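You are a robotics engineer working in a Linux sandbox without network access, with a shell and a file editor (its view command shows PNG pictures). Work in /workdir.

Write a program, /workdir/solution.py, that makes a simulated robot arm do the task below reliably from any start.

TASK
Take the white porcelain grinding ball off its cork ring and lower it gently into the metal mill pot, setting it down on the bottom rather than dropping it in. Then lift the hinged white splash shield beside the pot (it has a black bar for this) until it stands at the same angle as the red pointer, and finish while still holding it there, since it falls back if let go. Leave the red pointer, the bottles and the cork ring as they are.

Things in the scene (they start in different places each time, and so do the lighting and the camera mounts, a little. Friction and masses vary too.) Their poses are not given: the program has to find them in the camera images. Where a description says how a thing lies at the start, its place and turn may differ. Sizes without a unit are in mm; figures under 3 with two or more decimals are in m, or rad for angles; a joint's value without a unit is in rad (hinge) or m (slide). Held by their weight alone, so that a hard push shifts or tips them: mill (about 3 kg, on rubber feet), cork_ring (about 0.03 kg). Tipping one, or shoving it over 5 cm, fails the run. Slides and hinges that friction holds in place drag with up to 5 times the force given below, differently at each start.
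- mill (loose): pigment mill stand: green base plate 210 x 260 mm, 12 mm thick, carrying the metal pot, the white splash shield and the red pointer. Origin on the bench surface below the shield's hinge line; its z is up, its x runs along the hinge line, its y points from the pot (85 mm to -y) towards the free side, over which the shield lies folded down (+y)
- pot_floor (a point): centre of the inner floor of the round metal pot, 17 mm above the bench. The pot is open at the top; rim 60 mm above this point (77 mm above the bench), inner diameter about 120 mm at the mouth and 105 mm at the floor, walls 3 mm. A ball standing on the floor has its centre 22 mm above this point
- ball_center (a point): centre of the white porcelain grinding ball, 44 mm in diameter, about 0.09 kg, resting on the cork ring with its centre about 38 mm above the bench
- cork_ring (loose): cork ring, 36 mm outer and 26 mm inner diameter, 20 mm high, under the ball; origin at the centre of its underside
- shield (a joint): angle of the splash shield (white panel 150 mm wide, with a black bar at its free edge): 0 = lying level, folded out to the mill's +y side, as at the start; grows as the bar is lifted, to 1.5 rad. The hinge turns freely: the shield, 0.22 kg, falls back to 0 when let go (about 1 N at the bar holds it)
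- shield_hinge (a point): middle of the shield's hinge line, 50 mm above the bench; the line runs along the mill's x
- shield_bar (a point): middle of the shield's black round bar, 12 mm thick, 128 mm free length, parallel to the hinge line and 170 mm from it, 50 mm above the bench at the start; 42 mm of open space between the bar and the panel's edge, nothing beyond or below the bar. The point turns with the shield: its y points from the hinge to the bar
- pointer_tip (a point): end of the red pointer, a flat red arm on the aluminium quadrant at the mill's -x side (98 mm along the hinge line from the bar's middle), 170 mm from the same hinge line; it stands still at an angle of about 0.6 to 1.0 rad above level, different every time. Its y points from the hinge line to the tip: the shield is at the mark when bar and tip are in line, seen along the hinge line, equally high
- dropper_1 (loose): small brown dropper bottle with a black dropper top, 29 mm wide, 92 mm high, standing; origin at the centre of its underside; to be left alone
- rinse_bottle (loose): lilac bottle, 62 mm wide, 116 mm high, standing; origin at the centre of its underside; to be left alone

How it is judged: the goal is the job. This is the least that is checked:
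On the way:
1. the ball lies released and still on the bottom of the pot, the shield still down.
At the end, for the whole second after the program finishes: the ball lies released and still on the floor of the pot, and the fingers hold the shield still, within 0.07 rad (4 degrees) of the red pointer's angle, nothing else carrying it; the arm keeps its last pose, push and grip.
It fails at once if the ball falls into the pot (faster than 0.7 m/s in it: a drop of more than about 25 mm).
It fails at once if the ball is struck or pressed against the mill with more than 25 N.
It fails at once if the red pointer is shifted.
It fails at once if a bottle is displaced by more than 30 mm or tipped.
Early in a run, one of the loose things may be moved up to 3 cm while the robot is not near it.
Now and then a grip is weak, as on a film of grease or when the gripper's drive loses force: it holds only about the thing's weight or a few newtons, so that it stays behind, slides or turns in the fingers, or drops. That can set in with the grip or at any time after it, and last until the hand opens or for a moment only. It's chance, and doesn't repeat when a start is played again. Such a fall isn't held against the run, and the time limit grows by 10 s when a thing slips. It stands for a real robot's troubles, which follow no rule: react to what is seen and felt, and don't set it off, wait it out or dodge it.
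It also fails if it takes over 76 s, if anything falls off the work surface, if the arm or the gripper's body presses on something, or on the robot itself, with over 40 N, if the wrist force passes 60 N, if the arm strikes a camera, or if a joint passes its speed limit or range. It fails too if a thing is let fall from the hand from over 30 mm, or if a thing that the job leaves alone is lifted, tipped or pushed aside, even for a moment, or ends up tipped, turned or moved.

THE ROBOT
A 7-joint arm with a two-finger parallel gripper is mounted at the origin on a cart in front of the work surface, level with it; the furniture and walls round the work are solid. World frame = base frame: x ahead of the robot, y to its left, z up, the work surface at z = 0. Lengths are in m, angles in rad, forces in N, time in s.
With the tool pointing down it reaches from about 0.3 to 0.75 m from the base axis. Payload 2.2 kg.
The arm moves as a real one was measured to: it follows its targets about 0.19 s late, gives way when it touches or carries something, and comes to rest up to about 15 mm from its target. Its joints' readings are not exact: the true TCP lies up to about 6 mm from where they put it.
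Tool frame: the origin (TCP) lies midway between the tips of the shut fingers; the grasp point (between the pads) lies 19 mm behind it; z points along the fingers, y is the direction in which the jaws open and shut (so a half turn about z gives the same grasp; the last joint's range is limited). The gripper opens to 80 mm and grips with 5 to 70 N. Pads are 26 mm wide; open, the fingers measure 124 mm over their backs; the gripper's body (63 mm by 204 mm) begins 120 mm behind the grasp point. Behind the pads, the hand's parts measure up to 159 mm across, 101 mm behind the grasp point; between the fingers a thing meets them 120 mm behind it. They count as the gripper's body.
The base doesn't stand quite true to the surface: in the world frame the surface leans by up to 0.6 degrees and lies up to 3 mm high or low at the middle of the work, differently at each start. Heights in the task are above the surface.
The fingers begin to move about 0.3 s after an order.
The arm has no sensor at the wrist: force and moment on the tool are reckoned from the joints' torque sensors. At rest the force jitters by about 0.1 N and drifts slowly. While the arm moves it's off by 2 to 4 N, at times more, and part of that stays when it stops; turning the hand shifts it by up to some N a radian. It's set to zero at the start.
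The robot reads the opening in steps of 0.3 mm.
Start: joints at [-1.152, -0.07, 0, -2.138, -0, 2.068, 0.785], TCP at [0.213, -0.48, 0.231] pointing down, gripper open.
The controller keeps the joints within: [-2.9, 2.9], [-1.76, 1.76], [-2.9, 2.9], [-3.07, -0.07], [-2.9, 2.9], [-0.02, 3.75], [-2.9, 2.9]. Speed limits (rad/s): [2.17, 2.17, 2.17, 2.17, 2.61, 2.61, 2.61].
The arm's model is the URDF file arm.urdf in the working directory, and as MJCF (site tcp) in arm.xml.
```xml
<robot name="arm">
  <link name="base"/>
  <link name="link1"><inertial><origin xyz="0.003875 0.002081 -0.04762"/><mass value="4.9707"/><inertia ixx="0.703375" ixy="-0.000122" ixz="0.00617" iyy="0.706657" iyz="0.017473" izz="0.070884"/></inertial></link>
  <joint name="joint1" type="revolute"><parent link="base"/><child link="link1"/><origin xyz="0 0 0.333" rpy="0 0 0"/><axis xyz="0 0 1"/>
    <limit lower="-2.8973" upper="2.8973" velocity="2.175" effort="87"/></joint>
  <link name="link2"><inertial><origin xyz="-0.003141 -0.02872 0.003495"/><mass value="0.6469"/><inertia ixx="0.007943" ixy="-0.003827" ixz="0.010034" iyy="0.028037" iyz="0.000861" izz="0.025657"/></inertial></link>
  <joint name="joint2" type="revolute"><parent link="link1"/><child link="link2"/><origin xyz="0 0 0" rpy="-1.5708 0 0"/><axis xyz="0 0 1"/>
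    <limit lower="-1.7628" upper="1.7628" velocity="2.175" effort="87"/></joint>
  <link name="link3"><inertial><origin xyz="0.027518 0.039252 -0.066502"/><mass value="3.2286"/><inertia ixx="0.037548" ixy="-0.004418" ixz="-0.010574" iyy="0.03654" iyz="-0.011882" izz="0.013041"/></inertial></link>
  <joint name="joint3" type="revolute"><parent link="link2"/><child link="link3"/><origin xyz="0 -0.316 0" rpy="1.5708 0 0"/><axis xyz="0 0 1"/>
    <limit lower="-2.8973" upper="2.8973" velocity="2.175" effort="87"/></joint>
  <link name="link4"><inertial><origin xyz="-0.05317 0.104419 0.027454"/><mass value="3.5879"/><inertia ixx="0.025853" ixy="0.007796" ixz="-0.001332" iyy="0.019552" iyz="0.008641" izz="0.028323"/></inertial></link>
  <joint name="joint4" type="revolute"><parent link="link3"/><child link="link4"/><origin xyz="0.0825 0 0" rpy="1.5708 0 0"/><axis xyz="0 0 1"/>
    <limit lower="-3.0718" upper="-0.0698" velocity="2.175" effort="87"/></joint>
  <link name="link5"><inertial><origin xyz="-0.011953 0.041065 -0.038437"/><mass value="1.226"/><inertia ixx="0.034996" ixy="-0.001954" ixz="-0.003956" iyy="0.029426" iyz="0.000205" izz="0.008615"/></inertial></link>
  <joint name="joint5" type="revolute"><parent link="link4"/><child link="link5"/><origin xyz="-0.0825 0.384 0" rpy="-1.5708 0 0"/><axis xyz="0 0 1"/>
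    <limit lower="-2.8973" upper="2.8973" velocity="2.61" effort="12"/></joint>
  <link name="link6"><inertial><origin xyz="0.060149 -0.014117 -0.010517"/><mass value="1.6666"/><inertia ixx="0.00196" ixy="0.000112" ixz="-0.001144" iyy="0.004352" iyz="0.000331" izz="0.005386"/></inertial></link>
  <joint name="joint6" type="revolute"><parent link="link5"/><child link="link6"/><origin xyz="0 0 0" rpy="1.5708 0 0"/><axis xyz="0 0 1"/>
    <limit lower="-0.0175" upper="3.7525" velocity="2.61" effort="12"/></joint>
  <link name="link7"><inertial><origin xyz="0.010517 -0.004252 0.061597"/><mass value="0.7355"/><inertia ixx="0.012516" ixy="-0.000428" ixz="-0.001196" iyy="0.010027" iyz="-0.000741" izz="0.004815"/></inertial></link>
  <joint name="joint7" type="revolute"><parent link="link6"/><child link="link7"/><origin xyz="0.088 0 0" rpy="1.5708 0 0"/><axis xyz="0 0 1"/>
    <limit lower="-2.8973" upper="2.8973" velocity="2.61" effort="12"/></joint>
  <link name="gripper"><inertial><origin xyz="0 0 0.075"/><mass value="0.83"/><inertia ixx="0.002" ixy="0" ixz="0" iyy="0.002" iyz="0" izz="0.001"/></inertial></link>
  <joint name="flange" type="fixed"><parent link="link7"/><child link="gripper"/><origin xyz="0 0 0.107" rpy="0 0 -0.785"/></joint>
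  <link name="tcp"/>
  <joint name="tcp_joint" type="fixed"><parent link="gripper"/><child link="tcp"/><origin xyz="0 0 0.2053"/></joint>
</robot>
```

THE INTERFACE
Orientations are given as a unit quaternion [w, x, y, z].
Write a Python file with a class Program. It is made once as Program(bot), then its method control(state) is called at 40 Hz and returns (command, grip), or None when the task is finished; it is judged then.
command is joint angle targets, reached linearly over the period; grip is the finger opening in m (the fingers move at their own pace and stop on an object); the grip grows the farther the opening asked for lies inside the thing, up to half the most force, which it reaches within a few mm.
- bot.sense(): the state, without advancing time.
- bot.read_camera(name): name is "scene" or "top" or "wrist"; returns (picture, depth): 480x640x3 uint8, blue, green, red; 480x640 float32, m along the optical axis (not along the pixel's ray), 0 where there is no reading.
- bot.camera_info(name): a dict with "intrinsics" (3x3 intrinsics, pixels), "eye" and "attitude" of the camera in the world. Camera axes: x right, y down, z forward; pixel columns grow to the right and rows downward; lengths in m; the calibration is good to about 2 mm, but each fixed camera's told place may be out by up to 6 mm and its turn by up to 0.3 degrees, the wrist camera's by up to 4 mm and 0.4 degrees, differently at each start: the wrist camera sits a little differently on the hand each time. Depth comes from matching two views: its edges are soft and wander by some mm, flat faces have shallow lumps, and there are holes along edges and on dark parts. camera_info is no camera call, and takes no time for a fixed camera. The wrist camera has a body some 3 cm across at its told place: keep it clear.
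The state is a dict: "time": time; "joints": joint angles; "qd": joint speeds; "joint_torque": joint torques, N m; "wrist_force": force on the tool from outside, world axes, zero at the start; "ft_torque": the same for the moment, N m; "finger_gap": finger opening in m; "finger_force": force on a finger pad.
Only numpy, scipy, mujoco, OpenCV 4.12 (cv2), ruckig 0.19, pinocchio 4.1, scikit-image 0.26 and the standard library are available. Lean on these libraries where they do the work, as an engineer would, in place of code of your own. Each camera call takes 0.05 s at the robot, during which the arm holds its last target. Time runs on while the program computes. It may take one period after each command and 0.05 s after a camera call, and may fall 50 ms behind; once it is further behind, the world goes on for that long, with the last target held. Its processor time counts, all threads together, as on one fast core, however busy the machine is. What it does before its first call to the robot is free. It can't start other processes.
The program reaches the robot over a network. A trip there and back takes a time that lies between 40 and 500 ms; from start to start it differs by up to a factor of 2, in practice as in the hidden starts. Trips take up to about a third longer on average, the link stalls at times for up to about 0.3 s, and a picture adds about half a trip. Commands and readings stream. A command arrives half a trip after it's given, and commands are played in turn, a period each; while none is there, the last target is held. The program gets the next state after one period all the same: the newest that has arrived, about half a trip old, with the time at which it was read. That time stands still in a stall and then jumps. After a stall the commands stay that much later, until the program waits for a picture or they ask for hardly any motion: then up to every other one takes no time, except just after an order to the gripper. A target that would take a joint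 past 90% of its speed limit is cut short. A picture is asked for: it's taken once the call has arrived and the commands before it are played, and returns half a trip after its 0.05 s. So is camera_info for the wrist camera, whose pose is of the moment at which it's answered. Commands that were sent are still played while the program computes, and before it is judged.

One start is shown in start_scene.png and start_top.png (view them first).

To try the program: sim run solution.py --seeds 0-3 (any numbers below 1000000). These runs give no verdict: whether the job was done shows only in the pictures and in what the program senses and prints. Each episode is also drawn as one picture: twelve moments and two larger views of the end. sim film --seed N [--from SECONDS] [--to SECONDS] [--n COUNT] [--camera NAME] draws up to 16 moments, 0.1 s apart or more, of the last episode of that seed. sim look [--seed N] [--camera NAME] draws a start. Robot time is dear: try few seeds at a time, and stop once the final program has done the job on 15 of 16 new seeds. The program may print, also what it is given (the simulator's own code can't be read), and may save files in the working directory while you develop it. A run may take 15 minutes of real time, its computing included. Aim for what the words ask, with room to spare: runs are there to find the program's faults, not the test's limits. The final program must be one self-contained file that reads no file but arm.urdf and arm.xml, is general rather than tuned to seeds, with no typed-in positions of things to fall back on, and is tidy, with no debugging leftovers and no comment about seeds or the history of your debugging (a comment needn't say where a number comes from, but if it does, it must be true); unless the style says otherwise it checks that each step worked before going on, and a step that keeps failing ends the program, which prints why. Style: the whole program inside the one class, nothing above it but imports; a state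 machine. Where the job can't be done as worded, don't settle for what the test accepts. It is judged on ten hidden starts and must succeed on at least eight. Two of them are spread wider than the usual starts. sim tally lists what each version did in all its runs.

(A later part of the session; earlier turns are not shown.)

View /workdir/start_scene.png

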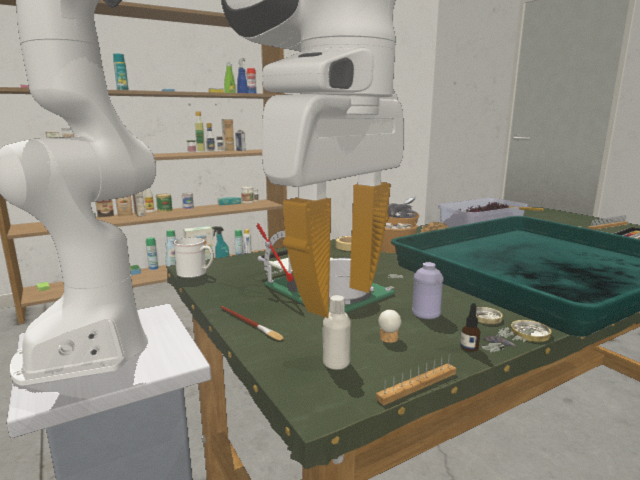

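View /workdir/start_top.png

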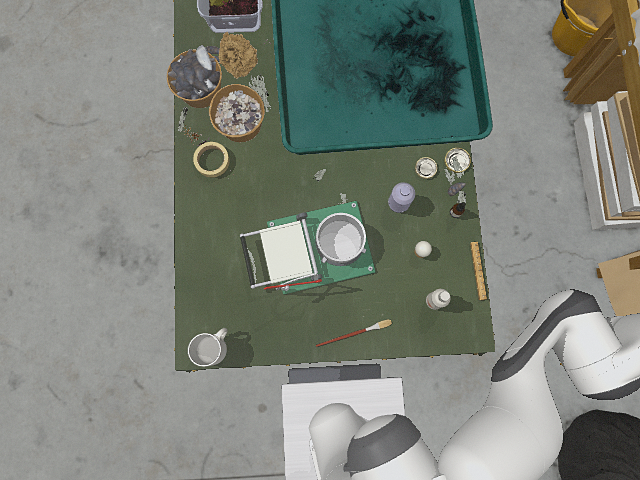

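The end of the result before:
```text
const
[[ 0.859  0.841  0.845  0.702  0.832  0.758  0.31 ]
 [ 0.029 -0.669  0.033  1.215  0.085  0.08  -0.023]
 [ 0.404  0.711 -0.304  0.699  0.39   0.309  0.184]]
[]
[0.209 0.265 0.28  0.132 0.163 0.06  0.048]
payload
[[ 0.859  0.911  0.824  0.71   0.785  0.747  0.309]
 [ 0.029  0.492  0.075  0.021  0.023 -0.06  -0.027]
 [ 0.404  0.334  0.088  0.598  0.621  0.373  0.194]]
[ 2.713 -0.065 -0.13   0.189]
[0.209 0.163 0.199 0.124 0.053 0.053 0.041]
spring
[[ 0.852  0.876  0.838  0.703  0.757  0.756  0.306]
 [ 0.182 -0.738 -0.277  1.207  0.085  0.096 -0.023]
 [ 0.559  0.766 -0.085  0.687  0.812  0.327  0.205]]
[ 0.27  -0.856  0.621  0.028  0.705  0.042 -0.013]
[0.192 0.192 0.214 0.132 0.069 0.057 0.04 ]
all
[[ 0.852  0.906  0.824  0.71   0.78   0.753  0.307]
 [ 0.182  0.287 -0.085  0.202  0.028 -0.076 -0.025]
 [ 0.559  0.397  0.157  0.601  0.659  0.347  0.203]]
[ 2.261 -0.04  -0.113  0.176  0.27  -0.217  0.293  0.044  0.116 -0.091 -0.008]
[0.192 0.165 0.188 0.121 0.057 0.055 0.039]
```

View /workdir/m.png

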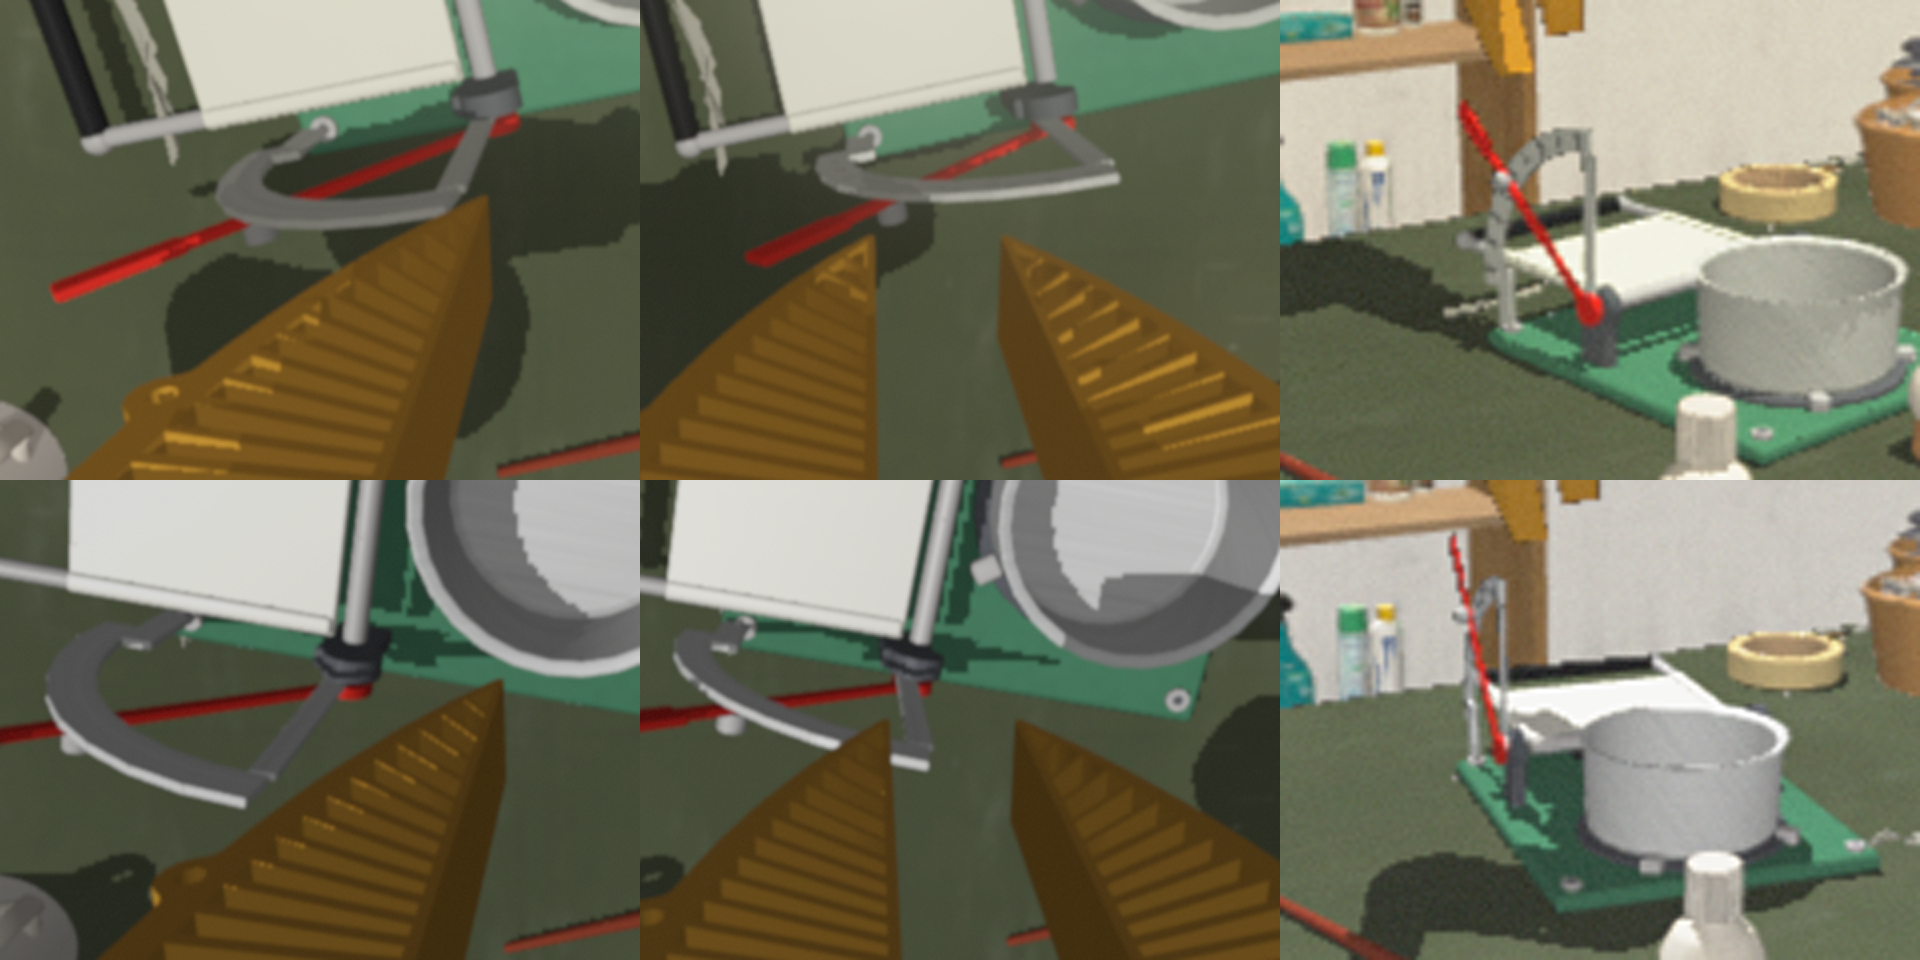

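```bash
cd /workdir; cat > solution.py <<'E'
from types import SimpleNamespace

import cv2
import mujoco
import numpy as np
import ruckig
from scipy import ndimage
from scipy.optimize import least_squares
from scipy.spatial.transform import Rotation


class Program:
    """Sets the grinding ball down in the mill pot, then holds the shield at the pointer.

    A state machine. Every state is a generator: it yields once per control period and
    returns the name of the next state. A hand pose is [x, y, z, yaw, tilt]: the TCP, the
    heading of the tool's x axis, and the lean about that axis away from straight down.
    """

    PERIOD = 0.025
    MAX_TRIES = 4

    # The things, in m.
    BALL_RADIUS = 0.022
    BALL_WEIGHT = 0.9
    POT_OFFSET = 0.085
    POT_FLOOR = 0.017
    POT_RIM = 0.077
    RIM_RADIUS = 0.0615
    HINGE_HEIGHT = 0.050
    SHIELD_RADIUS = 0.170
    BAR_LENGTH = 0.128
    BAR_THICKNESS = 0.012
    POINTER_X = -0.098

    # The hand: a finger's thickness by distance from its tip, and its tip's corner.
    FINGER_PROFILE = ([0.0, 0.01, 0.035, 0.055, 0.095], [0.006, 0.014, 0.023, 0.030, 0.040])
    FINGER_HALF_WIDTH = 0.013
    TIP_CORNER = np.array([0.012, 0.0, -0.001])

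    # The grasps: openings, and how far behind the fingertips the thing is held.
    OPEN = 0.080
    BALL_APPROACH, BALL_SQUEEZE, BALL_RELEASE, BALL_DEPTH = 0.066, 0.034, 0.051, 0.016
    BAR_APPROACH, BAR_SQUEEZE, BAR_DEPTH, BAR_TILT = 0.036, 0.002, 0.022, -0.3
    FIRM_GRIP = 12.0
    TRAVEL_HEIGHT = 0.245
    BUMP_FORCE = 14.0

    # The arm as a spring and damper with dry friction, fitted to its logged motion.
    JOINT_STIFFNESS = np.diag([40.0, 30, 50, 25, 35, 25, 10])
    JOINT_DAMPING = np.diag([4.4, 6.3, 5.1, 5.6, 3.6, 2.4, 1.2])
    FLANGE_STIFFNESS = np.diag([400.0, 400, 400, 15, 15, 15])
    FLANGE_DAMPING = np.diag([37.0, 37, 37, 2, 2, 2])
    FRICTION = np.array([0.85, 0.91, 0.82, 0.71, 0.78, 0.75, 0.31])
    TORQUE_BIAS = np.array([0.03, 0.49, 0.07, 0.02, 0.02, -0.06, -0.03])
    HAND_WEIGHT = 2.7
    HAND_MOMENT = np.array([-0.065, -0.13, 0.19])
    FREE_JOINTS = [0, 1, 3, 4, 5, 6]

    class Abort(Exception):
        """The job cannot go on; the message says why."""

    def __init__(self, bot):
        self.bot = bot
        self.model = mujoco.MjModel.from_xml_path("arm.xml")
        self.data = mujoco.MjData(self.model)
        self.flange = self.model.body("gripper").id
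        cv2.setNumThreads(1)
        self.states = {
            "start": self.start,
            "survey": self.survey,
            "find_ball": self.find_ball,
            "grasp_ball": self.grasp_ball,
            "lift_ball": self.lift_ball,
            "carry_ball": self.carry_ball,
            "set_down": self.set_down,
            "check_ball": self.check_ball,
            "recover_ball": self.recover_ball,
            "find_shield": self.find_shield,
            "grasp_bar": self.grasp_bar,
            "lift_shield": self.lift_shield,
            "align_shield": self.align_shield,
            "release_bar": self.release_bar,
        }
        self.state = "start"
        self.action = self.start()
        self.failures = {}
        self.grip = self.OPEN
        self.load = 0.0
        self.mount_checked = False
        self.ball_may_roll = False

    def control(self, state):
        self.now = state
        while self.state != "done":
            try:
                next(self.action)
                return self.command, self.grip
            except StopIteration as finished:
                self.state = finished.value
                if self.state != "done":
                    self.action = self.states[self.state]()
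            except self.Abort as reason:
                self.report(f"giving up: {reason}")
                self.state = "done"
        return None

    def report(self, text):
        print(f"{self.now['time']:5.1f} s  {self.state}: {text}")

    def retry(self, reason, next_state):
        """Counts a failure of the present state and names the state to try next."""
        self.failures[self.state] = self.failures.get(self.state, 0) + 1
        if self.failures[self.state] >= self.MAX_TRIES:
            raise self.Abort(f"{reason} ({self.MAX_TRIES} failures)")
        self.report(reason)
        return next_state

    # ------------------------------------------------------------------ states: the ball

    def start(self):
        """Takes over the arm where it stands and reads the wrist camera's mount."""
        info = self.bot.camera_info("wrist")
        self.now = self.bot.sense()
        self.q = np.array(self.now["joints"], float)
        self.qd = np.zeros(7)
        self.sliding = np.zeros(7)
        position, axes = self.forward(self.q)
        self.pose = np.r_[position, np.arctan2(axes[1, 0], axes[0, 0]), 0.0]
        self.home = self.pose.copy()
        self.wrist_intrinsics = np.array(info["intrinsics"])
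        self.mount_place = axes.T @ (np.array(info["eye"]) - position)
        self.mount_turn = axes.T @ self.attitude(info)
        yield from self.hold(self.PERIOD)
        return "survey"

    def survey(self):
        """Finds the mill and the ball roughly from above, with the arm out of the way."""
        if np.linalg.norm(self.pose[:3] - self.home[:3]) > 0.01:
            yield from self.travel(self.home)
        view = self.picture("top")
        self.bench = self.fit_bench(view)
        self.mill = self.locate_mill(view)
        self.ball = self.spot_ball(view)
        if self.mill is None or self.ball is None:
            yield from self.hold(0.5)
            missing = "mill" if self.mill is None else "ball"
            return self.retry(f"the top camera shows no {missing}", "survey")
        self.scenery = view.points[view.valid]
        return "find_ball"

    def find_ball(self):
        """Measures the ball from above and picks a way to turn the hand that touches nothing."""
        self.grip = self.OPEN
        yield from self.travel(self.viewpoint(self.ball, self.TRAVEL_HEIGHT))
        view = yield from self.look()
        ball = self.locate_ball(view, self.ball, 0.09)
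        if ball is None:
            return self.retry("the ball is not where it was seen", "recover_ball")
        shift = np.linalg.norm((ball - self.ball)[:2])
        self.ball = ball
        if self.in_pot(ball):
            return "check_ball"
        if shift > 0.025 or (self.ball_may_roll and shift > 0.004):
            yield from self.hold(0.5 if self.ball_may_roll else 0.0)
            return "find_ball" if self.now["time"] < 60 else self.retry("the ball keeps moving", "find_ball")
        self.grasp_yaw, self.grasp_opening, room = self.plan_grasp(view, ball)
        if room < 0.002:
            return self.retry("no room for the fingers round the ball", "find_ball")
        self.report(f"ball at {np.round(ball, 3)}, {room * 1000:.0f} mm of room")
        return "grasp_ball"

    def grasp_ball(self):
        """Centres the open fingers on the ball, so that closing them does not push it."""
        self.grip = self.grasp_opening
        pose = np.r_[self.ball - [0, 0, self.BALL_DEPTH], self.grasp_yaw, 0.0]
        yield from self.move(self.at_height(pose, self.TRAVEL_HEIGHT - 0.03))
        clear = yield from self.move(self.raised(pose, 0.045), 0.25, self.bump_watch())
        for _ in range(6):
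            if not clear:
                break
            view = yield from self.look()
            ball = self.locate_ball(view, self.ball, 0.04)
            if ball is None:
                break
            self.ball = ball
            error = ball - [0, 0, self.BALL_DEPTH] - view.tcp
            if np.all(np.abs(view.axes.T @ error) < [0.002, 0.001, 0.002]):
                yield from self.squeeze(self.BALL_SQUEEZE)
                if self.grips(2 * self.BALL_RADIUS) and self.grips_firmly():
                    return "lift_ball"
                break
            clear = yield from self.move(self.pose + np.r_[error, 0, 0], 0.08, self.bump_watch())
        yield from self.let_go(self.grasp_opening)
        yield from self.rise()
        return self.retry("no centred, firm grip on the ball", "find_ball")

    def lift_ball(self):
        """Lifts the ball straight up, just high enough for the way to the pot."""
        seat = self.pose.copy()
        self.load = self.BALL_WEIGHT
        yield from self.move(self.raised(seat, 0.008), 0.03)
        top = self.at_height(seat, self.carry_height())
        yield from self.move(top, 0.15, lambda: not (self.holds_ball() and self.grips_firmly()))
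        if self.holds_ball() and self.grips_firmly():
            return "carry_ball"
        if self.holds_ball():
            yield from self.move(self.raised(seat, 0.008), 0.12, lambda: not self.holds_ball())
        if self.holds_ball():
            yield from self.move(seat, 0.03)
            yield from self.settle()
        yield from self.let_go(self.grasp_opening)
        return self.retry("the grip on the ball gave way", "recover_ball")

    def carry_ball(self):
        """Brings the ball over the pot, and measures both the pot and the ball in the hand."""
        yaw = self.nearest_yaw(self.mill.yaw)
        over = np.r_[self.pot()[:2], self.pose[2], yaw, 0.0]
        yield from self.move(over, 0.25, lambda: not self.holds_ball())
        if self.holds_ball():
            view = yield from self.look()
        if not self.holds_ball():
            return self.retry("the ball slipped out on the way", "recover_ball")
        floor = self.locate_pot(view)
        ball = self.locate_ball(view, view.tcp + [0, 0, self.BALL_DEPTH], 0.04)
        if floor is None or ball is None:
            return self.retry("cannot make out the pot and the held ball", "carry_ball")
        self.mill.origin += floor - self.pot()
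        self.landing = self.pose + np.r_[floor + [0, 0, self.BALL_RADIUS] - ball, 0, 0]
        return "set_down"

    def set_down(self):
        """Lowers the ball until the pot's floor stops the arm, and only then lets go."""
        yield from self.move(self.at_height(self.landing, self.pose[2]), 0.15)
        bumped = self.bump_watch()
        clear = yield from self.move(self.raised(self.landing, 0.009), 0.12,
                                     lambda: bumped() or not self.holds_ball())
        yield from self.settle()
        free_lag = self.tcp()[2] - self.pose[2]
        for depth in (0.005, 0.009, 0.013):
            if not (clear and self.holds_ball()):
                break
            yield from self.move(self.raised(self.landing, -depth), 0.015, self.bump_watch())
            yield from self.settle()
            held_back = self.tcp()[2] - self.pose[2] - free_lag
            if held_back > 0.003:
                self.load = 0.0
                yield from self.move(self.raised(self.pose, held_back - 0.001), 0.03)
                yield from self.let_go(self.BALL_RELEASE)
                self.report(f"released on the floor, which held the arm back {held_back * 1000:.1f} mm")
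                self.ball = self.pot() + [0, 0, self.BALL_RADIUS]
                yield from self.move(self.raised(self.pose, 0.04), 0.08)
                return "check_ball"
        if not self.holds_ball():
            return self.retry("the ball slipped out over the pot", "recover_ball")
        yield from self.move(self.at_height(self.pose, self.carry_height()), 0.12)
        return self.retry("the ball did not meet the pot's floor", "carry_ball")

    def check_ball(self):
        """Waits until the ball is seen lying still on the pot's floor."""
        yield from self.move(self.at_height(self.pose, max(self.pose[2], 0.13)), 0.25)
        self.grip = self.OPEN
        yield from self.move(np.r_[self.pot()[:2], self.pose[2:]])
        seen = None
        for _ in range(10):
            view = yield from self.look()
            ball = self.locate_ball(view, self.pot() + [0, 0, self.BALL_RADIUS], 0.07)
            if ball is None or not self.in_pot(ball):
                return self.retry("the ball is not in the pot", "recover_ball")
            if seen is not None and np.linalg.norm(ball - seen) < 0.001:
                self.report("the ball lies still in the pot")
                return "find_shield"
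            seen = ball
            yield from self.hold(0.3)
        return self.retry("the ball keeps rolling in the pot", "check_ball")

    def recover_ball(self):
        """Looks for a lost ball, first round the hand and then over the whole bench."""
        self.load = 0.0
        self.ball_may_roll = True
        yield from self.rise()
        self.grip = self.OPEN
        for spot in (self.pose[:3].copy(), self.pot()):
            yield from self.travel(self.viewpoint(spot, 0.30))
            view = yield from self.look()
            ball = self.locate_ball(view, np.r_[spot[:2], 0.03], 0.4)
            if ball is not None:
                self.ball = ball
                return "find_ball"
        return self.retry("the lost ball is not near the hand", "survey")

    # ---------------------------------------------------------------- states: the shield

    def find_shield(self):
        """Measures the bar, and from it the hinge line and the pointer's angle."""
        self.grip = self.OPEN
        side = 0.015 * self.failures.get("find_shield", 0)
        spot = self.from_mill([-0.10, 0.15 - side, 0.28 + side])
        yield from self.travel(np.r_[spot, self.mill.yaw, 0.0])
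        view = yield from self.look()
        mill = self.locate_hinge(view)
        if mill is None:
            return self.retry("cannot make out the shield's bar", "find_shield")
        self.mill = mill
        self.mark = self.pointer_angle(view)
        if self.mark is None:
            return self.retry("cannot make out the red pointer", "find_shield")
        self.report(f"the pointer stands at {self.mark:.3f} rad")
        return "grasp_bar"

    def grasp_bar(self):
        """Puts a finger on either side of the bar's middle and closes them."""
        self.grip = self.BAR_APPROACH
        self.angle = 0.0
        pose = np.r_[self.bar(0.0), self.mill.yaw, self.BAR_TILT]
        pose = self.backed_off(pose, -self.BAR_DEPTH)
        yield from self.move(self.backed_off(pose, 0.21))
        yield from self.move(self.backed_off(pose, 0.05), 0.25)
        if (yield from self.move(pose, 0.1, self.bump_watch())):
            for _ in range(3):
                view = yield from self.look()
                bar = self.locate_bar(view, 0.0)
                if bar is None:
                    break
                error = bar - self.from_tool(view, [0, 0, -self.BAR_DEPTH])
                if np.all(np.abs(view.axes.T @ error)[1:] < [0.002, 0.004]):
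                    yield from self.squeeze(self.BAR_SQUEEZE)
                    if self.grips(self.BAR_THICKNESS) and self.grips_firmly():
                        self.bar_grasp = self.pose.copy()
                        return "lift_shield"
                    break
                yield from self.move(self.pose + np.r_[error, 0, 0], 0.05)
        return self.retry("no firm grip on the bar", "release_bar")

    def lift_shield(self):
        """Swings the bar up to the pointer's angle."""
        if (yield from self.swing(self.mark)):
            return "align_shield"
        return self.retry("the bar slipped or jammed on the way up", "release_bar")

    def align_shield(self):
        """Corrects the shield's angle by sight until it stays at the mark."""
        steady = 0
        for _ in range(8):
            view = yield from self.look()
            angle = self.shield_angle(view)
            if angle is None or not (self.grips(self.BAR_THICKNESS) and self.grips_firmly()):
                break
            depth = (view.tcp - self.bar(angle)) @ view.axes[:, 2]
            if depth < 0.007:
                break
            if abs(self.mark - angle) > 0.012:
                steady = 0
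                if not (yield from self.swing(self.angle + self.mark - angle)):
                    break
            elif steady:
                self.report(f"holding the shield at {angle:.3f} rad, the bar {depth * 1000:.0f} mm deep")
                return "done"
            else:
                steady += 1
                yield from self.hold(0.5)
        return self.retry("the shield is not held firmly at the mark", "release_bar")

    def release_bar(self):
        """Lays the shield down if it is still in the fingers, and backs away from it."""
        if self.angle > 0 and self.grips(self.BAR_THICKNESS):
            yield from self.swing(0.0)
            yield from self.settle()
        yield from self.let_go(self.BAR_APPROACH)
        yield from self.move(self.backed_off(self.pose, 0.05), 0.15)
        return "find_shield"

    # -------------------------------------------------------------------------- geometry

    def mill_axes(self):
        return Rotation.from_euler("z", self.mill.yaw).as_matrix()

    def from_mill(self, point):
        return self.mill.origin + self.mill_axes() @ point

    def to_mill(self, points):
        return (points - self.mill.origin) @ self.mill_axes()

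    @staticmethod
    def from_tool(view, point):
        return view.tcp + view.axes @ point

    def pot(self):
        return self.from_mill([0, -self.POT_OFFSET, self.POT_FLOOR])

    def in_pot(self, ball):
        offset = ball - self.pot()
        return np.hypot(*offset[:2]) < 0.05 and abs(offset[2] - self.BALL_RADIUS) < 0.015

    def bar(self, angle):
        radius = self.SHIELD_RADIUS
        return self.from_mill([0, radius * np.cos(angle), self.HINGE_HEIGHT + radius * np.sin(angle)])

    @staticmethod
    def tool_axes(pose):
        return Rotation.from_euler("ZX", [pose[3], np.pi + pose[4]]).as_matrix()

    @staticmethod
    def raised(pose, height):
        return pose + [0, 0, height, 0, 0]

    def at_height(self, pose, z):
        return self.raised(pose, z - pose[2])

    def backed_off(self, pose, distance):
        return pose - np.r_[distance * self.tool_axes(pose)[:, 2], 0, 0]

    @staticmethod
    def nearest_yaw(yaw):
        """Of the two headings that give the same grasp, the one nearer straight ahead."""
        return (yaw + np.pi / 2) % np.pi - np.pi / 2

    @staticmethod
    def viewpoint(point, z):
        """The pose that shows a point's surroundings ahead of the fingers."""
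        bearing = np.arctan2(point[1], point[0])
        reach = np.clip(np.hypot(point[0], point[1]) - 0.065, 0.3, 0.7)
        return np.array([reach * np.cos(bearing), reach * np.sin(bearing), z, bearing, 0.0])

    def pointer_outline(self):
        """Points over all that the quadrant and the pointer may fill."""
        return np.array([self.bar(angle) + self.POINTER_X * self.mill_axes()[:, 0]
                         for angle in np.linspace(0.5, 1.6, 20)])

    def plan_grasp(self, view, ball):
        """The heading and opening that leave the hand most room, and that room."""
        points = view.points[::2, ::2][view.valid[::2, ::2]] - ball
        points[:, 2] += self.BALL_DEPTH
        distance = np.hypot(points[:, 0], points[:, 1])
        points = points[(points[:, 2] > 0.002) & (distance > 0.031) & (distance < 0.15)]
        in_body = points[:, 2] > 0.11
        half_x = np.where(in_body, 0.032, self.FINGER_HALF_WIDTH)
        thickness = np.interp(points[:, 2], *self.FINGER_PROFILE)
        options = []
        for opening in (self.BALL_APPROACH, self.BALL_APPROACH - 0.01):
            half_y = np.where(in_body, 0.102, opening / 2 + thickness)
            for yaw in np.radians(np.arange(-90, 91, 7.5)):
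                x = np.abs(points[:, :2] @ [np.cos(yaw), np.sin(yaw)]) - half_x
                y = np.abs(points[:, :2] @ [-np.sin(yaw), np.cos(yaw)]) - half_y
                gaps = np.hypot(np.maximum(x, 0), np.maximum(y, 0))
                room = np.sort(np.r_[gaps, [0.025] * 4])[3]
                cost = 0.002 * abs(yaw - self.nearest_yaw(self.mill.yaw)) + 0.4 * (self.BALL_APPROACH - opening)
                options.append((room - cost, yaw, opening, room))
        return max(options)[1:]

    def carry_height(self):
        """The TCP height at which the ball and the fingers clear all between here and the pot."""
        points = np.vstack([self.scenery[self.scenery[:, 2] > 0.06], self.pointer_outline()])
        way = self.pot()[:2] - self.pose[:2]
        offsets = points[:, :2] - self.pose[:2]
        along = np.clip(offsets @ way / max(way @ way, 1e-6), 0, 1)
        near = np.linalg.norm(offsets - along[:, None] * way, axis=1) < 0.075
        rim = self.mill.origin[2] + self.POT_RIM
        return min(np.max(points[near, 2], initial=rim) + 0.028, self.TRAVEL_HEIGHT)

    # ---------------------------------------------------------------------------- motion

    def forward(self, q):
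        self.data.qpos[:] = q
        mujoco.mj_kinematics(self.model, self.data)
        mujoco.mj_comPos(self.model, self.data)
        return self.data.site_xpos[0].copy(), self.data.site_xmat[0].reshape(3, 3).copy()

    def tcp(self):
        return self.forward(self.now["joints"])[0]

    def inverse(self, pose):
        """Joint angles for a pose near the present one, with the elbow kept upright."""
        q, axes, jacobian = self.q.copy(), self.tool_axes(pose), np.zeros((6, 7))
        for _ in range(20):
            position, turn = self.forward(q)
            error = np.r_[pose[:3] - position, Rotation.from_matrix(axes @ turn.T).as_rotvec()]
            if np.abs(error).max() < 1e-7:
                limits = self.model.jnt_range
                if np.all((q > limits[:, 0] + 0.05) & (q < limits[:, 1] - 0.05)):
                    return q
                break
            mujoco.mj_jacSite(self.model, self.data, jacobian[:3], jacobian[3:], 0)
            q[self.FREE_JOINTS] += np.linalg.solve(jacobian[:, self.FREE_JOINTS], error)
        raise self.Abort(f"the pose {np.round(pose, 3)} is out of reach")

    def drive(self, pose):
        """Sets this period's command: the pose's joints, led by what stretches the arm's springs."""
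        q = self.inverse(pose)
        qd = (q - self.q) / self.PERIOD
        qdd = np.clip((qd - self.qd) / self.PERIOD, -6, 6)
        self.sliding = np.clip(self.sliding + (q - self.q) / 2e-4, -1, 1)
        self.pose, self.q, self.qd = np.array(pose), q, qd

        position, axes = self.forward(q)
        jacobian, inertial = np.zeros((6, 7)), np.zeros(7)
        mujoco.mj_jacBody(self.model, self.data, jacobian[:3], jacobian[3:], self.flange)
        mujoco.mj_makeM(self.model, self.data)
        mujoco.mj_mulM(self.model, self.data, inertial, qdd)
        moment = axes @ self.HAND_MOMENT + self.load * (position - self.data.xpos[self.flange])
        weight = np.r_[0, 0, self.HAND_WEIGHT + self.load, np.cross(moment, [0, 0, 1])]
        damping = self.JOINT_DAMPING + jacobian.T @ self.FLANGE_DAMPING @ jacobian
        stiffness = self.JOINT_STIFFNESS + jacobian.T @ self.FLANGE_STIFFNESS @ jacobian
        torque = inertial + damping @ qd + self.FRICTION * self.sliding + self.TORQUE_BIAS + jacobian.T @ weight
        self.command = q + np.linalg.solve(stiffness, torque)

    def follow(self, path, length, speed, stop=None):
        """Runs along path(0..1); brakes and returns False as soon as stop() is true."""
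        if length < 1e-5:
            return True
        timer, goal, step = ruckig.Ruckig(1, self.PERIOD), ruckig.InputParameter(1), ruckig.OutputParameter(1)
        goal.target_position = [length]
        goal.max_velocity = [speed]
        goal.max_acceleration = [min(1.0, 0.1 + 3.5 * speed)]
        goal.max_jerk = [min(6.0, 1.0 + 20 * speed)]
        result, completed = ruckig.Result.Working, True
        while result == ruckig.Result.Working:
            if completed and stop is not None and stop():
                completed = False
                goal.control_interface = ruckig.ControlInterface.Velocity
            result = timer.update(goal, step)
            step.pass_to_input(goal)
            self.drive(path(min(step.new_position[0] / length, 1.0)))
            yield
        return completed

    def move(self, pose, speed=0.35, stop=None):
        """Moves in a straight line; a turn of 1 rad counts as 0.22 m."""
        start, change = self.pose, pose - self.pose
        length = max(np.linalg.norm(change[:3]), 0.22 * np.linalg.norm(change[3:]))
        return (yield from self.follow(lambda share: start + share * change, length, speed, stop))

    def rise(self):
        yield from self.move(self.at_height(self.pose, max(self.pose[2], self.TRAVEL_HEIGHT)), 0.3)

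    def travel(self, pose):
        """Goes to a pose above everything on the bench."""
        if self.pose[2] < self.TRAVEL_HEIGHT - 0.02:
            yield from self.rise()
        yield from self.move(pose)

    def swing(self, angle):
        """Carries the gripped bar round the hinge; False if it is lost or jams."""
        start, bumped = self.angle, self.bump_watch()

        def path(share):
            self.angle = start + share * (angle - start)
            return self.bar_grasp + np.r_[self.bar(self.angle) - self.bar(0.0), 0, 0]

        length = abs(angle - start) * self.SHIELD_RADIUS
        return (yield from self.follow(path, length, 0.07, lambda: bumped() or not self.grips(self.BAR_THICKNESS)))

    def hold(self, seconds):
        for _ in range(round(seconds / self.PERIOD)):
            self.drive(self.pose)
            yield

    def come_to_rest(self):
        """Lets the arm run out, then leaves it to its joints' friction."""
        yield from self.hold(0.15)
        self.sliding = np.zeros(7)
        yield from self.hold(0.05)

    def settle(self):
        """Waits until all commands are played and reads the arm's state after them."""
        yield from self.come_to_rest()
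        self.bot.camera_info("wrist")
        self.now = self.bot.sense()

    def bump_watch(self):
        """A test for a force on the hand that is not there now."""
        rest = np.array(self.now["wrist_force"])
        return lambda: np.linalg.norm(self.now["wrist_force"] - rest) > self.BUMP_FORCE

    # --------------------------------------------------------------------------- gripper

    def squeeze(self, opening):
        """Closes the fingers and waits until they have stopped."""
        self.grip = opening
        pressing = 0
        for _ in range(round(2.0 / self.PERIOD)):
            yield from self.hold(self.PERIOD)
            pressing = pressing + 1 if self.grips_firmly() else 0
            if pressing >= 6 or self.now["finger_gap"] < opening + 0.001:
                return

    def let_go(self, opening):
        """Opens the fingers and waits until they are open."""
        self.grip = opening
        self.load = 0.0
        for _ in range(round(2.0 / self.PERIOD)):
            yield from self.hold(self.PERIOD)
            if self.now["finger_gap"] > opening - 0.002:
                return

    def grips(self, width):
        return abs(self.now["finger_gap"] - width) < 0.004

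    def grips_firmly(self):
        return self.now["finger_force"] > self.FIRM_GRIP

    def holds_ball(self):
        return self.grips(2 * self.BALL_RADIUS)

    # --------------------------------------------------------------------------- cameras

    @staticmethod
    def attitude(info):
        return Rotation.from_quat(info["attitude"], scalar_first=True).as_matrix()

    def look(self):
        """A wrist picture taken with the arm at rest."""
        for _ in range(4):
            yield from self.come_to_rest()
            view = self.picture("wrist")
            if np.abs(self.now["qd"]).max() < 0.02:
                break
        return view

    def picture(self, name):
        """A picture with each pixel's ray and point in the world; the fingers are not valid."""
        image, depth = self.bot.read_camera(name)
        self.now = self.bot.sense()
        view = SimpleNamespace(image=image, depth=depth, hsv=cv2.cvtColor(image, cv2.COLOR_BGR2HSV))
        view.tcp, view.axes = self.forward(self.now["joints"])
        view.hand = np.zeros(depth.shape, bool)
        if name == "wrist":
            if not self.mount_checked:
                self.check_mount(view)
            view.intrinsics = self.wrist_intrinsics
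            view.eye, view.turn = self.from_tool(view, self.mount_place), view.axes @ self.mount_turn
        else:
            info = self.bot.camera_info(name)
            view.intrinsics = np.array(info["intrinsics"])
            view.eye, view.turn = np.array(info["eye"]), self.attitude(info)
        rows, columns = np.indices(depth.shape, dtype=np.float32)
        pixels = cv2.merge([columns, rows, np.ones_like(rows)])
        view.rays = cv2.transform(pixels, view.turn @ np.linalg.inv(view.intrinsics))
        view.points = view.rays * depth[..., None] + view.eye.astype(np.float32)
        if name == "wrist":
            x, y, z = cv2.split(cv2.transform(view.points, np.c_[view.axes.T, -view.axes.T @ view.tcp]))
            fingers = (depth > 0) & (z < 0.002) & (np.abs(x) < 0.02) & (np.abs(y) > self.now["finger_gap"] / 2 + 0.001)
            view.hand = self.grown(fingers & self.orange(view), 7)
        view.valid = (depth > 0) & ~view.hand
        return view

    @staticmethod
    def orange(view):
        return cv2.inRange(view.hsv, (10, 140, 25), (26, 255, 255)) > 0

    @staticmethod
    def grown(mask, pixels):
        return cv2.dilate(mask.astype(np.uint8), np.ones((2 * pixels + 1,) * 2, np.uint8)) > 0

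    @staticmethod
    def largest_patch(mask):
        count, labels, stats, _ = cv2.connectedComponentsWithStats(mask.astype(np.uint8))
        return labels == 1 + np.argmax(stats[1:, cv2.CC_STAT_AREA]) if count > 1 else mask

    def check_mount(self, view):
        """Corrects the wrist camera's place on the hand from where it sees the open fingertips."""
        gap = self.now["finger_gap"]
        if gap < self.OPEN - 0.002:
            return
        fingers = self.orange(view) & self.grown((view.depth > 0) & (view.depth < 0.21), 5)
        middle = self.wrist_intrinsics @ self.mount_turn.T @ (self.TIP_CORNER - self.mount_place)
        on_left = np.arange(fingers.shape[1]) < middle[0] / middle[2]
        rays = []
        for side, inner in ((on_left, np.max), (~on_left, np.min)):
            rows, columns = np.nonzero(self.largest_patch(fingers & side))
            if len(rows) < 5000:
                return
            edge = np.arange(rows.min() + 5, rows.min() + 30)
            line = np.polyfit(edge, [inner(columns[rows == row]) for row in edge], 1)
            column = np.polyval(line, rows.min()) + (0.5 if inner is np.max else -0.5)
            rays.append(np.linalg.solve(self.wrist_intrinsics, [column, rows.min(), 1.0]))
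        distance = gap / np.linalg.norm(rays[0] - rays[1])
        place = self.TIP_CORNER - self.mount_turn @ np.mean(rays, axis=0) * distance
        if np.linalg.norm(place - self.mount_place) < 0.009:
            self.mount_place, self.mount_checked = place, True

    # ------------------------------------------------------------------------ perception

    @staticmethod
    def fit_bench(view):
        """The bench's plane, as z = plane @ (x, y, 1)."""
        points = view.points[::4, ::4][view.valid[::4, ::4]].astype(float)
        points = points[(np.abs(points[:, 2]) < 0.025) & (np.hypot(points[:, 0], points[:, 1]) > 0.28)]
        terms = np.c_[points[:, :2], np.ones(len(points))]
        plane = np.array([0, 0, np.median(points[:, 2])])
        for band in (0.008, 0.005, 0.004):
            near = np.abs(terms @ plane - points[:, 2]) < band
            plane = np.linalg.lstsq(terms[near], points[near, 2], rcond=None)[0]
        return plane

    @staticmethod
    def heights(view, plane):
        return cv2.transform(view.points, np.array([[-plane[0], -plane[1], 1, -plane[2]]]))

    def locate_mill(self, view):
        """Matches the mill's relief (panel, bar, pot) with a height map of the bench."""
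        cell, corner, shape = 0.005, np.array([0.1, -0.55]), (170, 220)
        cells = np.round((view.points[view.valid][:, :2] - corner) / cell).astype(int)
        inside = np.all((cells >= 0) & (cells < shape), axis=1)
        index = np.ravel_multi_index(cells[inside].T, shape)
        height = np.clip(self.heights(view, self.bench)[view.valid][inside], 0, 0.08)
        total, count = (cv2.GaussianBlur(np.bincount(index, weights, np.prod(shape)).reshape(shape), (3, 3), 0.6)
                        for weights in (height, np.ones(len(index))))
        relief = (total / np.maximum(count, 1e-6)).astype(np.float32)

        half = 42
        grid = np.moveaxis(np.mgrid[-half:half + 1, -half:half + 1], 0, -1) * cell
        best = (0.0,)
        for yaw in np.radians(np.arange(-90, 91, 3)):
            x, y = grid @ [np.cos(yaw), np.sin(yaw)], grid @ [-np.sin(yaw), np.cos(yaw)]
            model = np.where((np.abs(x) < 0.105) & (y > -0.16) & (y < 0.1), 0.012, 0)
            shield = (np.abs(x) < 0.077) & (y > -0.006) & (y < 0.176)
            model[shield & ((y < 0.122) | (y > 0.164) | (np.abs(x) > 0.066))] = self.HINGE_HEIGHT
            model[np.abs(np.hypot(x, y + self.POT_OFFSET) - 0.059) < 0.007] = 0.06
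            model = cv2.GaussianBlur(model.astype(np.float32), (0, 0), 1.0)
            _, score, _, (column, row) = cv2.minMaxLoc(cv2.matchTemplate(relief, model, cv2.TM_CCOEFF_NORMED))
            best = max(best, (score, yaw, row, column))
        if best[0] < 0.5:
            return None
        place = corner + (np.array(best[2:]) + half) * cell
        return SimpleNamespace(origin=np.r_[place, self.bench @ np.r_[place, 1]], yaw=best[1])

    def spot_ball(self, view):
        """The white disc of the ball's size and height that stands out most in the top picture."""
        radius = view.intrinsics[0, 0] * self.BALL_RADIUS / view.eye[2]
        distance = np.hypot(*np.mgrid[-15:16, -15:16]) / radius
        disc, ring = (np.float32(zone / zone.sum()) for zone in (distance < 0.8, np.abs(distance - 1.45) < 0.25))
        white = view.image.min(axis=2).astype(np.float32)
        contrast = cv2.filter2D(white, -1, disc - ring)
        height = np.where(view.valid, np.maximum(self.heights(view, self.bench), 0), 0).astype(np.float32)
        inner, outer = (cv2.filter2D(height, -1, zone) / np.maximum(cv2.filter2D(np.float32(view.valid), -1, zone), 0.1)
                        for zone in (disc, ring))
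        centres = view.eye + view.rays * ((0.03 - view.eye[2]) / view.rays[..., 2:])
        reach = np.hypot(centres[..., 0], centres[..., 1])
        fits = (inner > 0.02) & (inner < 0.068) & (inner - outer > 0.008) & (reach > 0.25) & (reach < 0.8)
        score = np.where(fits, contrast, 0)
        best = np.unravel_index(np.argmax(score), score.shape)
        return centres[best] if score[best] > 45 else None

    def locate_ball(self, view, guess, reach):
        """The centre of a pale sphere of the ball's size within reach of a guess, or None."""
        weight = cv2.GaussianBlur(np.float32(view.valid), (0, 0), 2)[::2, ::2, None]
        smooth = cv2.GaussianBlur(view.points * view.valid[..., None], (0, 0), 2)[::2, ::2] / np.maximum(weight, 1e-3)
        normals = np.cross(np.gradient(smooth, axis=1), np.gradient(smooth, axis=0))
        normals /= np.maximum(np.linalg.norm(normals, axis=2, keepdims=True), 1e-12)
        pale = view.valid & (view.hsv[..., 1] < 90)
        votes = (smooth + self.BALL_RADIUS * normals)[pale[::2, ::2]]
        votes = votes[(np.linalg.norm(votes - guess, axis=1) < reach) & (np.abs(votes[:, 2] - guess[2]) < 0.035)
                      & (votes[:, 2] > 0.01)]
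        if len(votes) < 50:
            return None
        cell, corner = 0.004, votes.min(axis=0)
        cells = ((votes - corner) / cell).astype(int)
        tally = np.zeros(cells.max(axis=0) + 1, np.float32)
        np.add.at(tally, tuple(cells.T), 1)
        tally = ndimage.uniform_filter(tally, 3, mode="constant")
        for _ in range(4):
            peak = np.array(np.unravel_index(np.argmax(tally), tally.shape))
            centre = self.fit_sphere(view, corner + (peak + 0.5) * cell, pale)
            if centre is not None:
                return centre
            tally[tuple(slice(max(index - 4, 0), index + 5) for index in peak)] = 0
        return None

    def fit_sphere(self, view, centre, pale):
        """Fits the ball to the depth near a first centre; None if the shape there is another."""
        rows, columns = np.ogrid[:view.depth.shape[0], :view.depth.shape[1]]
        for _ in range(2):
            seen = view.intrinsics @ view.turn.T @ (centre - view.eye)
            radius = view.intrinsics[0, 0] * self.BALL_RADIUS / seen[2]
            disc = (columns - seen[0] / seen[2]) ** 2 + (rows - seen[1] / seen[2]) ** 2 < (0.85 * radius) ** 2
            points = view.points[disc & pale].astype(float)
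            if len(points) < 0.4 * np.pi * (0.85 * radius) ** 2:
                return None
            points = points[::1 + len(points) // 1500]
            fit = least_squares(lambda c: np.linalg.norm(points - c, axis=1) - self.BALL_RADIUS, centre,
                                loss="cauchy", f_scale=0.001, x_scale=0.01, max_nfev=15)
            centre = fit.x
        return centre if np.mean(np.abs(fit.fun) < 0.0015) > 0.7 else None

    def locate_pot(self, view):
        """The centre of the pot's floor, from a circle fitted to its rim; None if there is none."""
        guess = self.pot()
        bench = self.fit_bench(view) @ np.r_[guess[:2], 1]
        points = view.points[view.valid].astype(float)
        points = points[np.linalg.norm(points[:, :2] - guess[:2], axis=1) < 0.11]
        rim = points[np.abs(points[:, 2] - bench - self.POT_RIM) < 0.006, :2]
        if len(rim) < 300:
            return None
        rim = rim[::1 + len(rim) // 600]
        trials = guess[:2] + np.mgrid[-0.045:0.046:0.003, -0.045:0.046:0.003].reshape(2, -1).T
        support = (np.abs(np.linalg.norm(rim - trials[:, None], axis=2) - self.RIM_RADIUS) < 0.004).sum(axis=1)
        fit = least_squares(lambda c: np.linalg.norm(rim - c[:2], axis=1) - c[2],
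                            np.r_[trials[np.argmax(support)], self.RIM_RADIUS],
                            loss="cauchy", f_scale=0.002, x_scale=0.01)
        floor = points[(np.linalg.norm(points[:, :2] - fit.x[:2], axis=1) < 0.04)
                       & (np.abs(points[:, 2] - bench - self.POT_FLOOR) < 0.006), 2]
        if abs(fit.x[2] - self.RIM_RADIUS) > 0.004 or np.mean(np.abs(fit.fun) < 0.004) < 0.5 or len(floor) < 200:
            return None
        return np.r_[fit.x[:2], np.median(floor)]

    def black_pixels(self, view, near):
        """The largest black patch at the given pixels or in the depth's holes beside them."""
        black = (view.hsv[..., 2] < 60) & (view.image.max(axis=2) - view.image.min(axis=2) < 10)
        holes = (view.depth == 0) & self.grown(near, 8)
        return self.largest_patch(black & (self.grown(near, 2) | holes) & ~view.hand)

    def locate_hinge(self, view):
        """The mill's pose from the whole bar of the lying shield, or None."""
        plane = self.fit_bench(view)
        local = self.to_mill(view.points)
        near = (view.valid & (np.abs(self.heights(view, plane) - self.HINGE_HEIGHT) < 0.015)
                & (np.abs(local[..., 0]) < 0.12) & (np.abs(local[..., 1] - self.SHIELD_RADIUS) < 0.045))
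        rays = view.rays[self.black_pixels(view, near)].astype(float)
        if len(rays) < 500:
            return None
        normal = np.r_[-plane[:2], 1]
        points = view.eye + rays * ((plane[2] + self.HINGE_HEIGHT - view.eye @ normal) / (rays @ normal))[:, None]
        middle = points.mean(axis=0)
        along = np.linalg.svd(points - middle, full_matrices=False)[2][0]
        along *= np.sign(along @ self.mill_axes()[:, 0])
        ends = np.percentile((points - middle) @ along, [0.5, 99.5])
        if abs(ends[1] - ends[0] - self.BAR_LENGTH) > 0.015:
            return None
        yaw = np.arctan2(along[1], along[0])
        place = (middle + ends.mean() * along)[:2] - self.SHIELD_RADIUS * np.array([-np.sin(yaw), np.cos(yaw)])
        return SimpleNamespace(origin=np.r_[place, middle[2] - self.HINGE_HEIGHT], yaw=yaw)

    def bar_sight_line(self, view):
        """The direction, seen along the hinge line, from the camera to the bar in the fingers."""
        local = cv2.transform(view.points, np.c_[view.axes.T, -view.axes.T @ view.tcp])
        near = view.valid & (np.abs(local - [0.04, 0, -self.BAR_DEPTH]) < [0.025, 0.02, 0.03]).all(axis=2)
        rays = view.rays[self.black_pixels(view, near)] @ self.mill_axes()
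        if len(rays) < 500:
            return None
        bearing = np.percentile(np.arctan2(rays[:, 2], rays[:, 1]), [5, 95]).mean()
        return np.array([np.cos(bearing), np.sin(bearing)])

    def locate_bar(self, view, angle):
        """The middle of the lying bar, corrected sideways by a look from between the fingers."""
        sight = self.bar_sight_line(view)
        if sight is None:
            return None
        eye = self.to_mill(view.eye)[1:]
        return self.from_mill(np.r_[0, eye + sight * (self.HINGE_HEIGHT - eye[1]) / sight[1]])

    def shield_angle(self, view):
        """The angle at which the line of sight to the gripped bar meets the bar's circle."""
        sight = self.bar_sight_line(view)
        if sight is None:
            return None
        eye = self.to_mill(view.eye)[1:] - [0, self.HINGE_HEIGHT]
        square = (eye @ sight) ** 2 - eye @ eye + self.SHIELD_RADIUS ** 2
        if square < 0:
            return None
        y, z = eye + sight * (-eye @ sight - np.sqrt(square))
        return np.arctan2(z, y)

    def pointer_angle(self, view):
        """The angle about the hinge line of the red pointer's outer part, or None."""
        hue, saturation, value = cv2.split(view.hsv)
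        red = ((hue < 7) | (hue > 173)) & (saturation > 150) & (value > 35) & view.valid
        x, y, z = (self.to_mill(view.points[red]) - [0, 0, self.HINGE_HEIGHT]).T
        radius = np.hypot(y, z)
        outer = (np.abs(x - self.POINTER_X) < 0.012) & (np.abs(radius - 0.15) < 0.025) & (z > 0.02)
        if outer.sum() < 30:
            return None
        return float(np.median(np.arctan2(z, y)[outer]))
E
cat > dev/off.py <<'E'
import pickle,glob,sys,numpy as np,cv2,time
sys.path.insert(0,'.')
from solution import Program
np.set_printoptions(precision=4,suppress=True,linewidth=170)
class Bot:
    def read_camera(s,n): return s.p['im'],s.p['d']
    def camera_info(s,n): return s.p['c']
    def sense(s): return s.p['st']
def setup(pics):
    b=Bot(); P=Program(b); b.p=[p for p in pics if p['name']=='wrist'][0]; next(P.start()); return P,b
def T(f,*a):
    t=time.process_time(); r=f(*a); return r,int((time.process_time()-t)*1000)
if __name__=='__main__':
  for f in sorted(glob.glob('dev/probe_*.pkl'))+sorted(glob.glob('dev/id_*.pkl')):
    pics=pickle.load(open(f,'rb'))[1]; P,b=setup(pics); told=P.mount_place.copy()
    b.p=pics[0]; v,t=T(P.picture,'top'); P.bench=P.fit_bench(v); P.mill,t2=T(P.locate_mill,v); ball,t3=T(P.spot_ball,v); print(f,P.mill,ball,P.pot(),t,t2,t3); m0=P.mill
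    for p in [p for p in pics if p['name']=='wrist'][1:]:
        b.p=p; P.mill=m0
        if p['st']['finger_gap']>.078: P.mount_checked=False; P.mount_place=told.copy()
        v,t=T(P.picture,'wrist'); print(' mount',(P.mount_place-told)*1000,t,'ball',*T(P.locate_ball,v,ball,.09),'wide',*T(P.locate_ball,v,ball,.4),'pot',*T(P.locate_pot,v))
        m,t=T(P.locate_hinge,v)
        if m: P.mill=m; print('    hinge',m,P.pot(),t,P.pointer_angle(v))
        bb=P.locate_ball(v,ball,.09)
        if bb is not None: print('    plan',T(P.plan_grasp,v,bb))
E
python3 dev/off.py
```

```text
dev/probe_1799221757125.pkl namespace(origin=array([0.55  , 0.08  , 0.0003]), yaw=np.float64(0.20943951023931956)) [ 0.5795 -0.1378  0.03  ] [ 0.5677 -0.0031  0.0173] 12 69 81
 mount [-0.574   1.618   0.6594] 18 ball [ 0.5831 -0.1423  0.0393] 23 wide [ 0.5831 -0.1423  0.0392] 24 pot [ 0.5689 -0.0139  0.0185] 33
    plan ((np.float64(1.0471975511965976), 0.066, np.float64(0.025)), 5)
 mount [-0.0688  1.5748 -0.7786] 13 ball [ 0.5867 -0.1407  0.0412] 24 wide [ 0.5867 -0.1406  0.0413] 28 pot [ 0.5724 -0.0114  0.021 ] 34
    hinge namespace(origin=array([0.5557, 0.0718, 0.0031]), yaw=np.float64(0.20989896327787488)) [ 0.5734 -0.0114  0.0201] 35 0.6909803576660793
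    plan ((np.float64(-1.0471975511965976), 0.066, np.float64(0.025)), 9)
 mount [-0.0744  1.6223 -0.7628] 16 ball [ 0.5865 -0.1411  0.0413] 19 wide [ 0.5864 -0.141   0.0413] 25 pot [ 0.5724 -0.0116  0.0209] 25
    hinge namespace(origin=array([0.5557, 0.0717, 0.0031]), yaw=np.float64(0.20972297988808852)) [ 0.5734 -0.0114  0.0201] 30 0.6900219845916269
    plan ((np.float64(-1.0471975511965976), 0.066, np.float64(0.025)), 6)
 mount [-0.1884  1.6342 -0.4384] 17 ball None 49 wide None 50 pot [ 0.5741 -0.0092  0.0208] 28
    hinge namespace(origin=array([0.5573, 0.073 , 0.0035]), yaw=np.float64(0.21093760008166626)) [ 0.5751 -0.0101  0.0205] 34 0.6986416141550554
 mount [-0.1884  1.6342 -0.4384] 6 ball [ 0.5894 -0.1397  0.0413] 20 wide [ 0.5894 -0.1397  0.0413] 23 pot [ 0.574  -0.0093  0.0209] 30
    hinge namespace(origin=array([0.5572, 0.0728, 0.0035]), yaw=np.float64(0.21006855027431395)) [ 0.5749 -0.0103  0.0205] 37 0.6886173841694412
    plan ((np.float64(1.5707963267948966), 0.066, np.float64(0.023311064110382432)), 5)
 mount [-0.1884  1.6342 -0.4384] 11 ball None 51 wide None 53 pot [ 0.5742 -0.0093  0.0208] 25
    hinge namespace(origin=array([0.5574, 0.0731, 0.0036]), yaw=np.float64(0.21024573713872036)) [ 0.5751 -0.0101  0.0206] 27 0.6948530151963805
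 mount [0.0071 1.8056 0.4122] 18 ball None 57 wide None 73 pot [ 0.5738 -0.0073  0.0182] 23
    hinge namespace(origin=array([0.5556, 0.075 , 0.0024]), yaw=np.float64(0.20635935806312947)) [ 0.573  -0.0082  0.0194] 30 0.7044517144010045
dev/probe_1799221758111.pkl namespace(origin=array([0.52  , 0.11  , 0.0085]), yaw=np.float64(-0.15707963267948966)) [ 0.5633 -0.2656  0.03  ] [0.5067 0.026  0.0255] 8 52 80
 mount [ 0.6164 -1.389   0.0845] 15 ball [ 0.5585 -0.2718  0.0386] 20 wide [ 0.5586 -0.2718  0.0385] 24 pot [0.5002 0.0172 0.0173] 41
    plan ((np.float64(-0.1308996938995747), 0.066, np.float64(0.025)), 5)
 mount [ 1.3081 -1.5232 -0.4588] 11 ball None 21 wide None 31 pot [0.5035 0.0203 0.0198] 33
    hinge namespace(origin=array([0.5148, 0.099 , 0.0029]), yaw=np.float64(-0.18345592679686873)) [0.4993 0.0154 0.0199] 32 0.7392735302217346
 mount [ 1.3491 -1.5658 -0.5729] 13 ball None 16 wide None 48 pot [0.5035 0.0206 0.0199] 27
    hinge namespace(origin=array([0.5148, 0.099 , 0.0031]), yaw=np.float64(-0.1836244042070677)) [0.4993 0.0154 0.0201] 26 0.741273211847995
 mount [ 0.8801 -1.5437 -0.6546] 14 ball None 13 wide None 58 pot [0.5039 0.0233 0.0208] 29
    hinge namespace(origin=array([0.5185, 0.1035, 0.0047]), yaw=np.float64(-0.17222513954193247)) [0.5039 0.0197 0.0217] 33 0.7522728973595337
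 mount [ 0.8801 -1.5437 -0.6546] 8 ball None 12 wide None 71 pot [0.5042 0.023  0.0209] 26
    hinge namespace(origin=array([0.5186, 0.103 , 0.0048]), yaw=np.float64(-0.17340601135381706)) [0.5039 0.0193 0.0218] 32 0.7516624364858245
 mount [ 0.8801 -1.5437 -0.6546] 9 ball None 15 wide None 61 pot [0.5041 0.023  0.0208] 32
    hinge namespace(origin=array([0.5185, 0.1033, 0.0048]), yaw=np.float64(-0.17247174469735937)) [0.5039 0.0196 0.0218] 32 0.7545163158431273
 mount [ 0.6381 -1.3463  0.0235] 14 ball [ 0.5604 -0.2666  0.0373] 20 wide [ 0.5603 -0.2667  0.0374] 21 pot [0.5036 0.0255 0.0187] 23
    hinge namespace(origin=array([0.518 , 0.1049, 0.0041]), yaw=np.float64(-0.17217534604109191)) [0.5034 0.0211 0.0211] 32 None
    plan ((np.float64(-0.9162978572970231), 0.066, np.float64(0.020209804418986628)), 4)
dev/id_1799221986623.pkl namespace(origin=array([0.5   , 0.115 , 0.0018]), yaw=np.float64(0.10471975511965978)) [ 0.4049 -0.1656  0.03  ] [0.5089 0.0305 0.0188] 4 67 90
 mount [-2.1418 -0.921   1.6369] 14 ball None 13 wide [ 0.6644 -0.1695  0.0861] 57 pot [0.506  0.0322 0.0161] 23
 mount [-2.1265 -0.6402  0.1623] 13 ball [ 0.4134 -0.1599  0.0349] 21 wide [ 0.4134 -0.1599  0.0349] 23 pot [0.5108 0.0358 0.017 ] 25
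    hinge namespace(origin=array([0.5073, 0.1201, 0.0003]), yaw=np.float64(0.04724940045925502)) [0.5113 0.0352 0.0173] 29 None
    plan ((np.float64(0.0), 0.066, np.float64(0.025)), 3)
```

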